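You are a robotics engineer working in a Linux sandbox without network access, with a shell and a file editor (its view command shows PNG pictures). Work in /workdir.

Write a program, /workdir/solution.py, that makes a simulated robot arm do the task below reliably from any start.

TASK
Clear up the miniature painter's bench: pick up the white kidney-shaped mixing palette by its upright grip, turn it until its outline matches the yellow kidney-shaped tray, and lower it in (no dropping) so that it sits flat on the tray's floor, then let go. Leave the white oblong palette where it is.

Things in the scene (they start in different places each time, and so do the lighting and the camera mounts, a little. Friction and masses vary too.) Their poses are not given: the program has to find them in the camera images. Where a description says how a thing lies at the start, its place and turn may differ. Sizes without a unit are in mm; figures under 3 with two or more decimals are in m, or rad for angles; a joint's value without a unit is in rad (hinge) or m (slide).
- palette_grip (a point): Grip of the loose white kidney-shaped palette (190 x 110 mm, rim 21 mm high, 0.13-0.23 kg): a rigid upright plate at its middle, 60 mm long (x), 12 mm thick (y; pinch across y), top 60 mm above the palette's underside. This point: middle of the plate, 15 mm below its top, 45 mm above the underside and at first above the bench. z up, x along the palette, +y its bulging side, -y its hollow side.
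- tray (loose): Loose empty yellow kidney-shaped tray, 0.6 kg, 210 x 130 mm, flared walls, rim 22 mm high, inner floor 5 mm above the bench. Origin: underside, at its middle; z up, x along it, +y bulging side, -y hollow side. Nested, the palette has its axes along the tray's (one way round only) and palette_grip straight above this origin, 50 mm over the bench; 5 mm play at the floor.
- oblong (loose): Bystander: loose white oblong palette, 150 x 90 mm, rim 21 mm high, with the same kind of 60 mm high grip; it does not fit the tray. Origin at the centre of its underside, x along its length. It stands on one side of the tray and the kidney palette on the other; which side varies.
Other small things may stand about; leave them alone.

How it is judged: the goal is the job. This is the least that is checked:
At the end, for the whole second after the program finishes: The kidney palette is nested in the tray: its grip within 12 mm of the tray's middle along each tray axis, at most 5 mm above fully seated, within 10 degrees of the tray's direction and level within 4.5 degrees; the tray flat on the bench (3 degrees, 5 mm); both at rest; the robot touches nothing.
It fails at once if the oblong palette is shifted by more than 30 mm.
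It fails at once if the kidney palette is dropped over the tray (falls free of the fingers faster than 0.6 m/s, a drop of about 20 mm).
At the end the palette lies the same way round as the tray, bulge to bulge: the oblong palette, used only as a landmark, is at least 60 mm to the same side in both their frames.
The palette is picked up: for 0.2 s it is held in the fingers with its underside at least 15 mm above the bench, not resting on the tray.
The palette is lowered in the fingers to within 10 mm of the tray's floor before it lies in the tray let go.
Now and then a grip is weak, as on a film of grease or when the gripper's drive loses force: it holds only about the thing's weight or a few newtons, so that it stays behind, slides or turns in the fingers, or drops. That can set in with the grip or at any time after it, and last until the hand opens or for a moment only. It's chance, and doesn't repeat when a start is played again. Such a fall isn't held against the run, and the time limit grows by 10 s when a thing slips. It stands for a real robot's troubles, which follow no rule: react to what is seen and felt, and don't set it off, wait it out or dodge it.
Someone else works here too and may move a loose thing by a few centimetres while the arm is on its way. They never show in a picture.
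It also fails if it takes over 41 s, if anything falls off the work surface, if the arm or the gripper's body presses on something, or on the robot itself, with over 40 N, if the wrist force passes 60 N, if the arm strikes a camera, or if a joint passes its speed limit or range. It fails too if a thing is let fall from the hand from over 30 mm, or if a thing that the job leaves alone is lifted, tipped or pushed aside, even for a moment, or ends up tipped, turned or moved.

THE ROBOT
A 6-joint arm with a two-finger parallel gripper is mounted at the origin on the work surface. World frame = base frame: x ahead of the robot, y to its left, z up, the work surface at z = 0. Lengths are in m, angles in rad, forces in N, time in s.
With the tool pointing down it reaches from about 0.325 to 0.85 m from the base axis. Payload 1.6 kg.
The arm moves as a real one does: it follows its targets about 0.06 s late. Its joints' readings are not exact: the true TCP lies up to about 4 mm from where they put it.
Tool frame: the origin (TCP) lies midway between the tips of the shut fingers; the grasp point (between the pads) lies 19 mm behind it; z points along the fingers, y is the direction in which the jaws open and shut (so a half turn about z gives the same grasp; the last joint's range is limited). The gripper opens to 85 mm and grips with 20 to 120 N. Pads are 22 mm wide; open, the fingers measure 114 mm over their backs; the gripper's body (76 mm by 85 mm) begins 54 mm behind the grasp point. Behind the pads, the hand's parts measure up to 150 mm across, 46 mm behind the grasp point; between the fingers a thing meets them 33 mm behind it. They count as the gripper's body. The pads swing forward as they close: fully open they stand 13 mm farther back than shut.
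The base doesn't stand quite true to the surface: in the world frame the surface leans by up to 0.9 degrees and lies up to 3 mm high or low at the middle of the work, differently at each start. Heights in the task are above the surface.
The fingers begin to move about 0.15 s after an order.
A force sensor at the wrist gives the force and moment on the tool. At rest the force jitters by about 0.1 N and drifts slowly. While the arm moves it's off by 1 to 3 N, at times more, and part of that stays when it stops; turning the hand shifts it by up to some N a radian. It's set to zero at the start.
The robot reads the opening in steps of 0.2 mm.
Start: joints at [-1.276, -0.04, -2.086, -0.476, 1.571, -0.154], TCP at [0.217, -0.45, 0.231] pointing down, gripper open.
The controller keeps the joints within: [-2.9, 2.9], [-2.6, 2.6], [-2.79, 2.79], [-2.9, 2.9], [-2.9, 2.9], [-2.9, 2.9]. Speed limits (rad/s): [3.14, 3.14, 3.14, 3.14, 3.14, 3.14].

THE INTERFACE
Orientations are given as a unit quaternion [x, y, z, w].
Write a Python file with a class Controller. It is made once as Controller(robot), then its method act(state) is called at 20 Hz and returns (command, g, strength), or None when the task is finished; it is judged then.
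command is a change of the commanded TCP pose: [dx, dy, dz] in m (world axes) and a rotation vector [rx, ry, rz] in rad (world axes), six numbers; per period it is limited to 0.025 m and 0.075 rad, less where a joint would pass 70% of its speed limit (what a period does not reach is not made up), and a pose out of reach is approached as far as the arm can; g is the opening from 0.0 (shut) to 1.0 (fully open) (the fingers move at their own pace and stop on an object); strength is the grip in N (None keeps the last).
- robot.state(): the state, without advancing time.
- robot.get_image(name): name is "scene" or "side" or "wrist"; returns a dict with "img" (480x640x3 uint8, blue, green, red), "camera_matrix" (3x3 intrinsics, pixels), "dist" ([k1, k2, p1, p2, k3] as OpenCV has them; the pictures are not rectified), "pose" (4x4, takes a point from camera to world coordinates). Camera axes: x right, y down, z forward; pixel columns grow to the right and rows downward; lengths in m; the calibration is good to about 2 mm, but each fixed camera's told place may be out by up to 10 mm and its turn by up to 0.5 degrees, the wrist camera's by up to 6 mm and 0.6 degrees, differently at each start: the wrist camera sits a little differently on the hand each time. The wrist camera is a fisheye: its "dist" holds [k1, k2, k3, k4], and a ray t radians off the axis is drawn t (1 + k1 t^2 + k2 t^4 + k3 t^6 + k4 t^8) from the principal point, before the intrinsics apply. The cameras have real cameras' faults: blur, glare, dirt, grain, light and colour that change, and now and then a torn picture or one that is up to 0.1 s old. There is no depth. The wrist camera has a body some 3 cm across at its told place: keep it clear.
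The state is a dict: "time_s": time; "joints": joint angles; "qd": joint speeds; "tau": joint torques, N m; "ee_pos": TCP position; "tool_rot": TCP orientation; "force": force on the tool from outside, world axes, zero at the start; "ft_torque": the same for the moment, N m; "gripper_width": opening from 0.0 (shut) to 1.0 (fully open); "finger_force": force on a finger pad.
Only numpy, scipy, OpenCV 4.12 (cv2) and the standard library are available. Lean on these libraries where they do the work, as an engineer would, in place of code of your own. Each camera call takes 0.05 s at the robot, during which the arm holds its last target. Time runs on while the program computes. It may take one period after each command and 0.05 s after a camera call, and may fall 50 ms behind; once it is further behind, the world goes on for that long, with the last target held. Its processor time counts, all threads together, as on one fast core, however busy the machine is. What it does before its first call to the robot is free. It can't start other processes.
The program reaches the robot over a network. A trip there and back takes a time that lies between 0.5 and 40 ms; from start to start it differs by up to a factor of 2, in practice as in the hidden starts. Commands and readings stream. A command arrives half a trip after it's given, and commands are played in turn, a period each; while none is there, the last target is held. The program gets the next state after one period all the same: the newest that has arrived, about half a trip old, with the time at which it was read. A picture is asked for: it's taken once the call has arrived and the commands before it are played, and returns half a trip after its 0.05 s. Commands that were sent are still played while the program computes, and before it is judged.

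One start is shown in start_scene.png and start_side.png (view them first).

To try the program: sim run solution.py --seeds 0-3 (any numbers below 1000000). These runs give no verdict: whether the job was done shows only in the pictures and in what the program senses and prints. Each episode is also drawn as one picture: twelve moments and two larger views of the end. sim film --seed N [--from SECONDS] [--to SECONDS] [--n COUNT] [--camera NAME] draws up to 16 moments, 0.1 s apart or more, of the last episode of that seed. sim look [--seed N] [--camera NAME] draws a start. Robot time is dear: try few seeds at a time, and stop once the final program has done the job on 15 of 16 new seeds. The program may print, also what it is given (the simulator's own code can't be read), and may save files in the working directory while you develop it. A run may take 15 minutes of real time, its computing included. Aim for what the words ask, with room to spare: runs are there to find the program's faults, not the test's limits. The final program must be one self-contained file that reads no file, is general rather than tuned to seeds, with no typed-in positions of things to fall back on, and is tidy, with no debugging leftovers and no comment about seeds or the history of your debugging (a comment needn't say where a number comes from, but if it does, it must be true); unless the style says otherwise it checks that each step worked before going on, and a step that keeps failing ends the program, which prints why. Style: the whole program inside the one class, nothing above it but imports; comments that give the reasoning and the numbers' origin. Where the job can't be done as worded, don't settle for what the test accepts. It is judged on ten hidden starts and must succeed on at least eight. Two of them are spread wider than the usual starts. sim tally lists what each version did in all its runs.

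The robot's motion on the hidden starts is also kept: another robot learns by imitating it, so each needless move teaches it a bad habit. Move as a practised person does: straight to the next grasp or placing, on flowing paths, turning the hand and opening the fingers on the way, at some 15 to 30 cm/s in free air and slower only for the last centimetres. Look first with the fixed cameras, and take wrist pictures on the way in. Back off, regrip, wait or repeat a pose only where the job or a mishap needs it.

View /workdir/start_scene.png

View /workdir/start_side.png

```bash
cd /workdir; ls -la; sim --help; sim run --help; sim look --help; sim film --help; nproc; python3 -V
```

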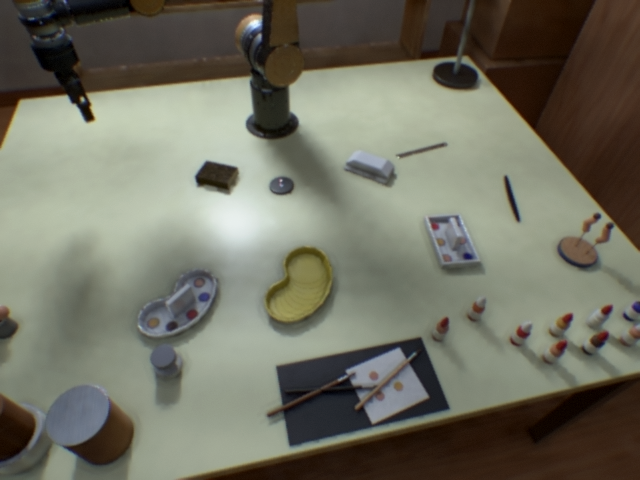

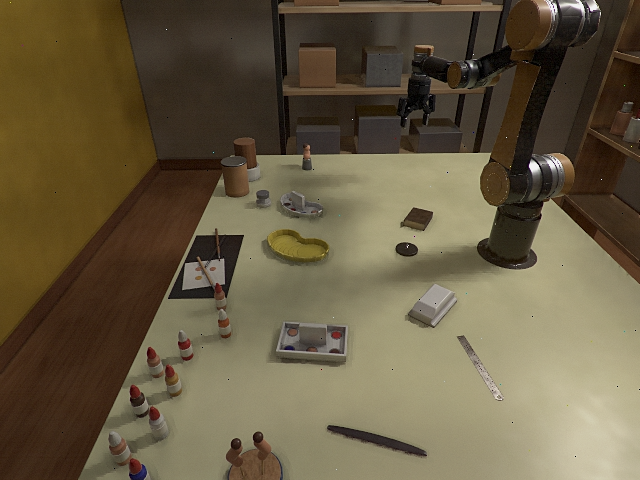

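```text
total 792
drwxr-xr-x  3 agent agent   4096 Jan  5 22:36 .
drwxr-xr-x 23 root  root    4096 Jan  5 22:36 ..
drwxr-xr-x  2 agent agent   4096 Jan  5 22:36 pics
-rw-r--r--  1 agent agent 357591 Jan  1  1970 start_scene.png
-rw-r--r--  1 agent agent 437989 Jan  1  1970 start_side.png
usage: sim [-h] {run,look,film,tally} ...

positional arguments:
  {run,look,film,tally}

options:
  -h, --help            show this help message and exit
usage: sim run [-h] [--seeds SEEDS] [--film] program

positional arguments:
  program

options:
  -h, --help     show this help message and exit
  --seeds SEEDS
  --film
usage: sim look [-h] [--seed SEED] [--camera CAMERA]

options:
  -h, --help       show this help message and exit
  --seed SEED
  --camera CAMERA
usage: sim film [-h] [--seed SEED] [--from START] [--to STOP] [--n N]
                [--camera CAMERA]

options:
  -h, --help       show this help message and exit
  --seed SEED
  --from START
  --to STOP
  --n N
  --camera CAMERA
4
Python 3.13.15
```

```bash
cd /workdir; for s in 0 1 2 3 4 5; do sim look --seed $s; done; sim look --seed 1 --camera wrist; sim look --seed 1 --camera side; ls -la pics; python3 -c "import cv2,scipy,numpy;print(cv2.__version__,scipy.__version__,numpy.__version__)"; python3 -c "import matplotlib"
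```

```text
picture: /workdir/pics/look_1.png
picture: /workdir/pics/look_2.png
picture: /workdir/pics/look_3.png
picture: /workdir/pics/look_4.png
picture: /workdir/pics/look_5.png
picture: /workdir/pics/look_6.png
picture: /workdir/pics/look_7.png
picture: /workdir/pics/look_8.png
total 2900
drwxr-xr-x 2 agent agent   4096 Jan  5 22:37 .
drwxr-xr-x 3 agent agent   4096 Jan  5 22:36 ..
-rw-r--r-- 1 agent agent 412969 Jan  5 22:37 look_1.png
-rw-r--r-- 1 agent agent 350229 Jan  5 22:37 look_2.png
-rw-r--r-- 1 agent agent 350514 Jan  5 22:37 look_3.png
-rw-r--r-- 1 agent agent 347376 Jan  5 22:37 look_4.png
-rw-r--r-- 1 agent agent 358660 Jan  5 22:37 look_5.png
-rw-r--r-- 1 agent agent 422912 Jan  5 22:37 look_6.png
-rw-r--r-- 1 agent agent 312665 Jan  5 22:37 look_7.png
-rw-r--r-- 1 agent agent 389360 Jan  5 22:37 look_8.png
4.12.0 1.16.1 2.3.5
Traceback (most recent call last):
  File "<string>", line 1, in <module>
    import matplotlib
ModuleNotFoundError: No module named 'matplotlib'
```

```bash
cd /workdir; python3 -c "
import cv2,numpy as np
I=[cv2.imread(f'pics/look_{i}.png') for i in range(1,9)]
I.append(I[0]*0)
cv2.imwrite('m.png',np.vstack([np.hstack(I[i:i+3]) for i in (0,3,6)]))"
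```

View /workdir/m.png

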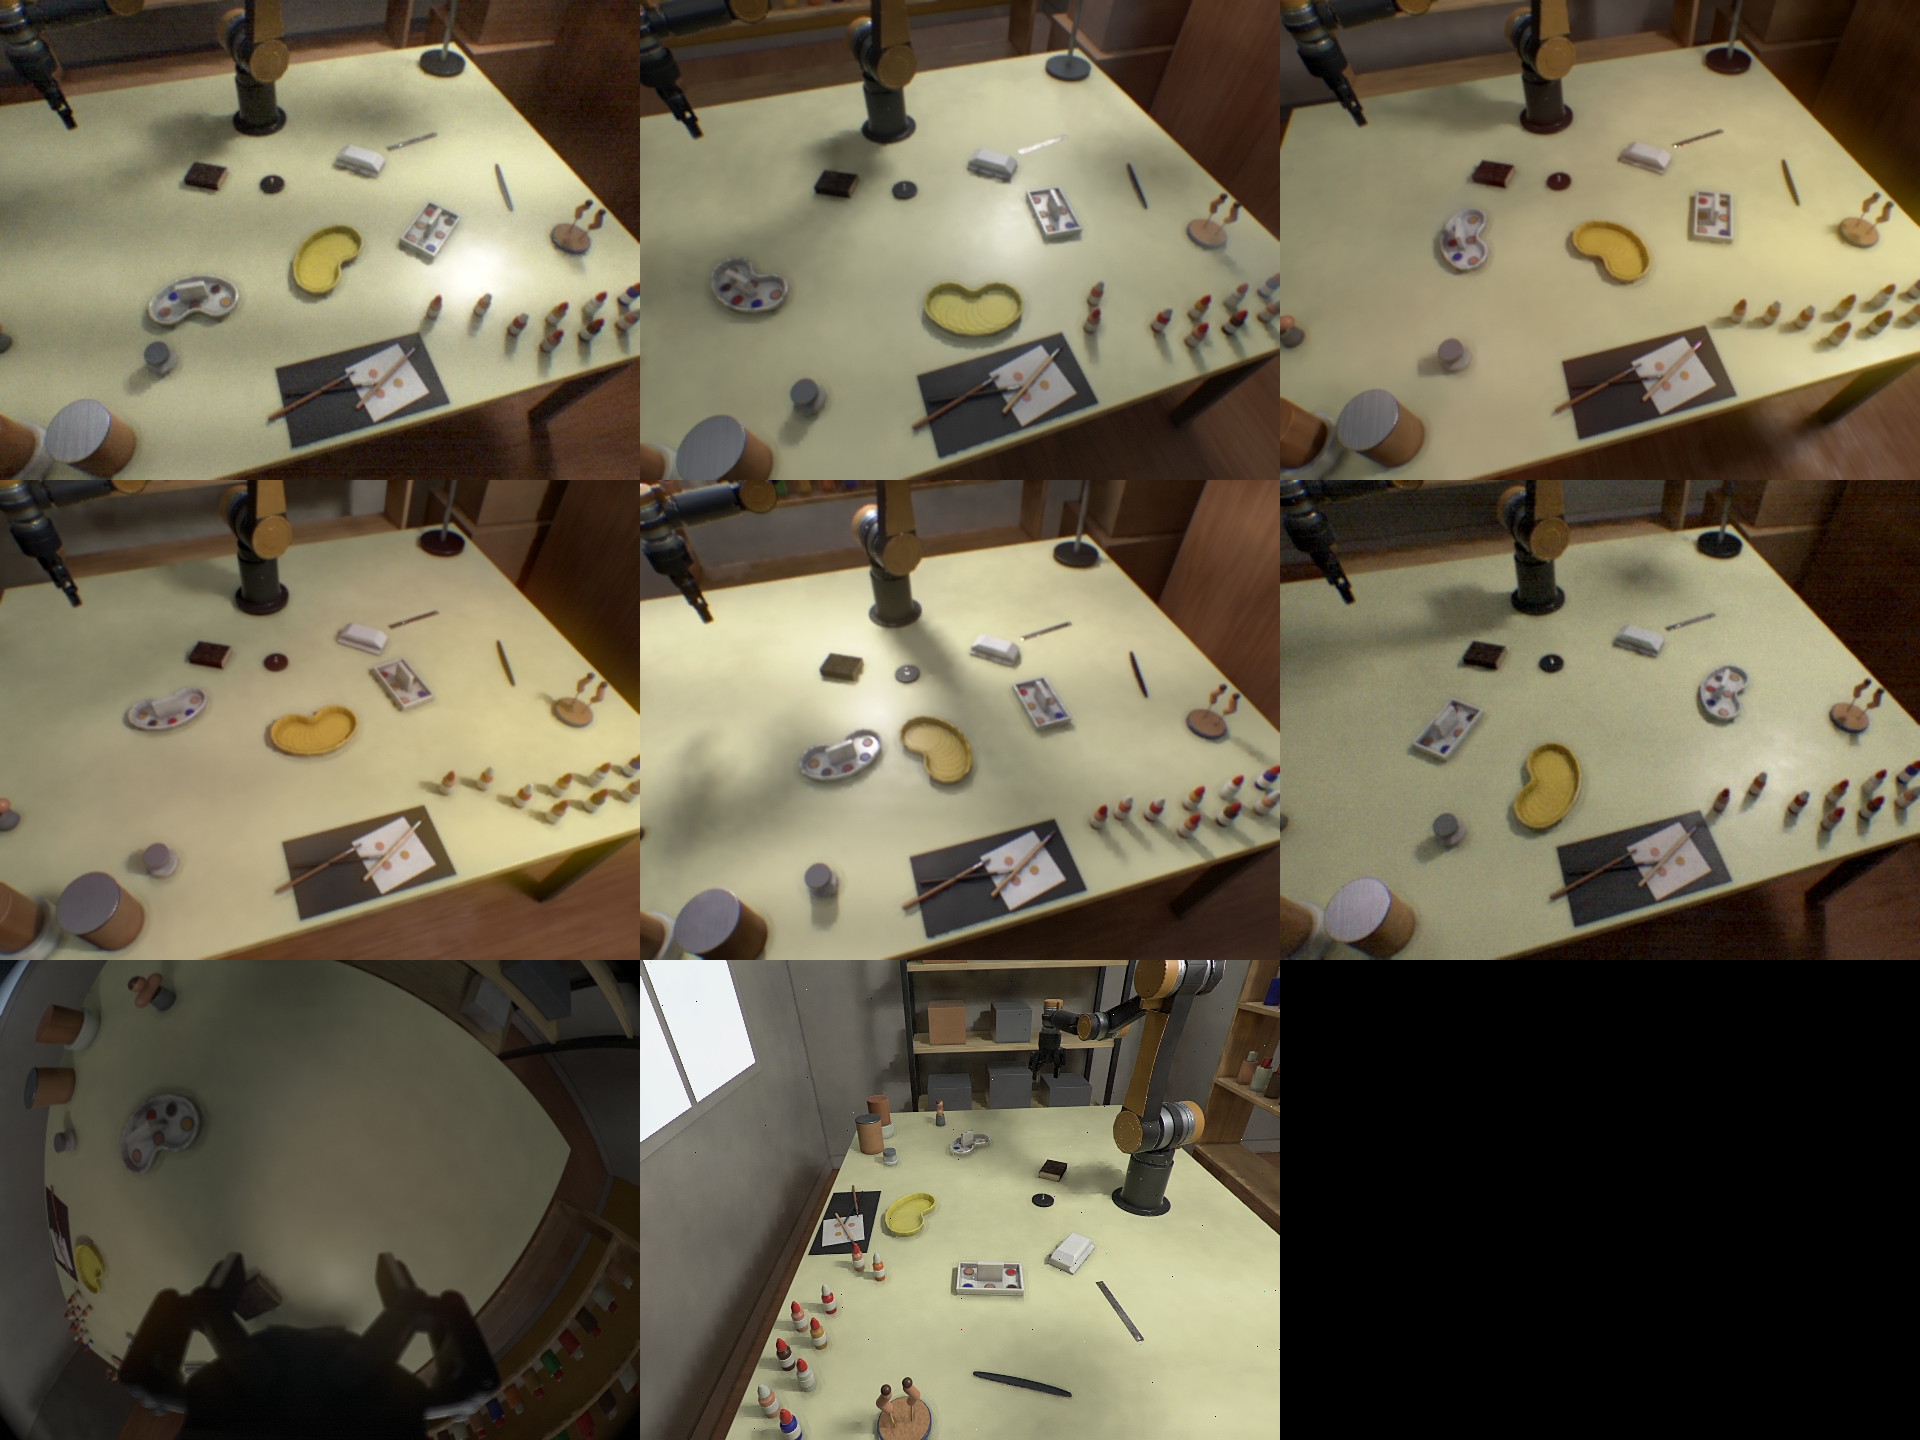

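```bash
cd /workdir; mkdir -p data; cat > grab.py <<'E'
import pickle,glob,time,numpy as np
class Controller:
    def __init__(s,r):
        d={'state':r.state()}
        for n in ('scene','side','wrist'): d[n]=r.get_image(n)
        k='%08d'%int(abs(d['scene']['pose'][0,3])*1e7)
        pickle.dump(d,open(f'data/start_{k}.pkl','wb')); print('key',k,r.state()['time_s'])
    def act(s,st): return None
E
sim run grab.py --seeds 0-7; ls data; python3 -c "
import pickle,glob,numpy as np
np.set_printoptions(precision=4,suppress=True)
for f in sorted(glob.glob('data/start*'))[:2]:
    d=pickle.load(open(f,'rb'));print(d['state'])
    for n in ('scene','side','wrist'):
        print(n,{k:v for k,v in d[n].items() if k!='img'})
"
```

```text
seed 0: ran (1.47 s)
  peaks (forces smoothed over 0.04 s; joint_speed as a share of its limit): {'wrist_N': 0.01, 'joint_speed': 0.0}
  printed:
    key 11249695 0.1667
seed 1: ran (1.46 s)
  peaks (forces smoothed over 0.04 s; joint_speed as a share of its limit): {'wrist_N': 0.02, 'joint_speed': 0.0}
  printed:
    key 11388851 0.1583
seed 2: ran (1.47 s)
  peaks (forces smoothed over 0.04 s; joint_speed as a share of its limit): {'wrist_N': 0.04, 'joint_speed': 0.0}
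  printed:
    key 11406563 0.1667
seed 3: ran (1.46 s)
  peaks (forces smoothed over 0.04 s; joint_speed as a share of its limit): {'wrist_N': 0.04, 'joint_speed': 0.0}
  printed:
    key 11312956 0.1583
seed 4: ran (1.46 s)
  peaks (forces smoothed over 0.04 s; joint_speed as a share of its limit): {'wrist_N': 0.01, 'joint_speed': 0.0}
  printed:
    key 11475524 0.1583
seed 5: ran (1.46 s)
  peaks (forces smoothed over 0.04 s; joint_speed as a share of its limit): {'wrist_N': 0.01, 'joint_speed': 0.0}
  printed:
    key 11332117 0.1583
seed 6: ran (1.46 s)
  peaks (forces smoothed over 0.04 s; joint_speed as a share of its limit): {'wrist_N': 0.04, 'joint_speed': 0.0}
  printed:
    key 11360210 0.1583
seed 7: ran (1.46 s)
  peaks (forces smoothed over 0.04 s; joint_speed as a share of its limit): {'wrist_N': 0.02, 'joint_speed': 0.0}
  printed:
    key 11124352 0.1583
8 run
start_11124352.pkl
start_11249695.pkl
start_11312956.pkl
start_11332117.pkl
start_11360210.pkl
start_11388851.pkl
start_11406563.pkl
start_11475524.pkl
{'time_s': 0.0, 'joints': array([-1.2746, -0.0398, -2.0887, -0.4735,  1.5721, -0.1538]), 'qd': array([-0.0003, -0.0001,  0.0004,  0.0003,  0.0003, -0.0005]), 'tau': array([ -0.2037, -19.5855,  16.5685,  -4.2685,  -0.0159,  -0.007 ]), 'ee_pos': array([ 0.2173, -0.4488,  0.2296]), 'tool_rot': array([ 0.847 , -0.5315, -0.0014, -0.002 ]), 'force': array([0., 0., 0.]), 'ft_torque': array([ 0.0093, -0.0033, -0.0086]), 'finger_force': 0.0, 'gripper_width': 0.9991100702576111}
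scene {'camera_matrix': array([[433.96,   0.  , 319.92],
       [  0.  , 433.46, 238.35],
       [  0.  ,   0.  ,   1.  ]]), 'dist': array([-0.0539,  0.0591, -0.0008,  0.0007, -0.0192]), 'pose': array([[ 0.3008,  0.7356, -0.607 ,  1.1124],
       [ 0.9537, -0.2343,  0.1887, -0.141 ],
       [-0.0034, -0.6357, -0.772 ,  0.782 ],
       [ 0.    ,  0.    ,  0.    ,  1.    ]])}
side {'camera_matrix': array([[412.52,   0.  , 319.5 ],
       [  0.  , 412.52, 239.5 ],
       [  0.  ,   0.  ,   1.  ]]), 'dist': array([-0.,  0.,  0.,  0.,  0.]), 'pose': array([[-0.9988,  0.0465, -0.0139,  0.5481],
       [ 0.038 ,  0.5719, -0.8195,  0.9902],
       [-0.0302, -0.819 , -0.573 ,  0.7039],
       [ 0.    ,  0.    ,  0.    ,  1.    ]])}
wrist {'camera_matrix': array([[247.14 ,   0.   , 317.42 ],
       [  0.   , 247.244, 241.988],
       [  0.   ,   0.   ,   1.   ]]), 'dist': array([-0.0218,  0.0016, -0.0009, -0.0003]), 'pose': array([[-0.9002, -0.4113, -0.1427,  0.2524],
       [-0.4354,  0.8495,  0.2981, -0.5263],
       [-0.0014,  0.3305, -0.9438,  0.3728],
       [ 0.    ,  0.    ,  0.    ,  1.    ]])}
{'time_s': 0.0, 'joints': array([-1.2747, -0.038 , -2.0863, -0.4734,  1.5708, -0.1538]), 'qd': array([ 0.0004, -0.0004, -0.0005, -0.0004, -0.0006, -0.0001]), 'tau': array([ -0.0691, -14.9977,  19.7078,  -4.2936,  -0.0009,   0.002 ]), 'ee_pos': array([ 0.2173, -0.4497,  0.2299]), 'tool_rot': array([ 0.847 , -0.5315, -0.0016, -0.0014]), 'force': array([0., 0., 0.]), 'ft_torque': array([-0.0001, -0.0009,  0.0005]), 'finger_force': 0.0, 'gripper_width': 0.9991100702576111}
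scene {'camera_matrix': array([[433.96,   0.  , 319.92],
       [  0.  , 433.46, 238.35],
       [  0.  ,   0.  ,   1.  ]]), 'dist': array([-0.0539,  0.0591, -0.0008,  0.0007, -0.0192]), 'pose': array([[ 0.2636,  0.7515, -0.6048,  1.125 ],
       [ 0.9645, -0.196 ,  0.1768, -0.1244],
       [ 0.0143, -0.63  , -0.7765,  0.8214],
       [ 0.    ,  0.    ,  0.    ,  1.    ]])}
side {'camera_matrix': array([[412.52,   0.  , 319.5 ],
       [  0.  , 412.52, 239.5 ],
       [  0.  ,   0.  ,   1.  ]]), 'dist': array([-0.,  0.,  0.,  0.,  0.]), 'pose': array([[-0.9997, -0.0104, -0.0223,  0.5726],
       [ 0.0131,  0.5453, -0.8381,  0.9951],
       [ 0.0209, -0.8382, -0.545 ,  0.6786],
       [ 0.    ,  0.    ,  0.    ,  1.    ]])}
wrist {'camera_matrix': array([[247.14 ,   0.   , 317.42 ],
       [  0.   , 247.244, 241.988],
       [  0.   ,   0.   ,   1.   ]]), 'dist': array([-0.0218,  0.0016, -0.0009, -0.0003]), 'pose': array([[-0.9003, -0.411 , -0.1437,  0.2525],
       [-0.4354,  0.8497,  0.2973, -0.5271],
       [-0.0001,  0.3302, -0.9439,  0.3732],
       [ 0.    ,  0.    ,  0.    ,  1.    ]])}
```

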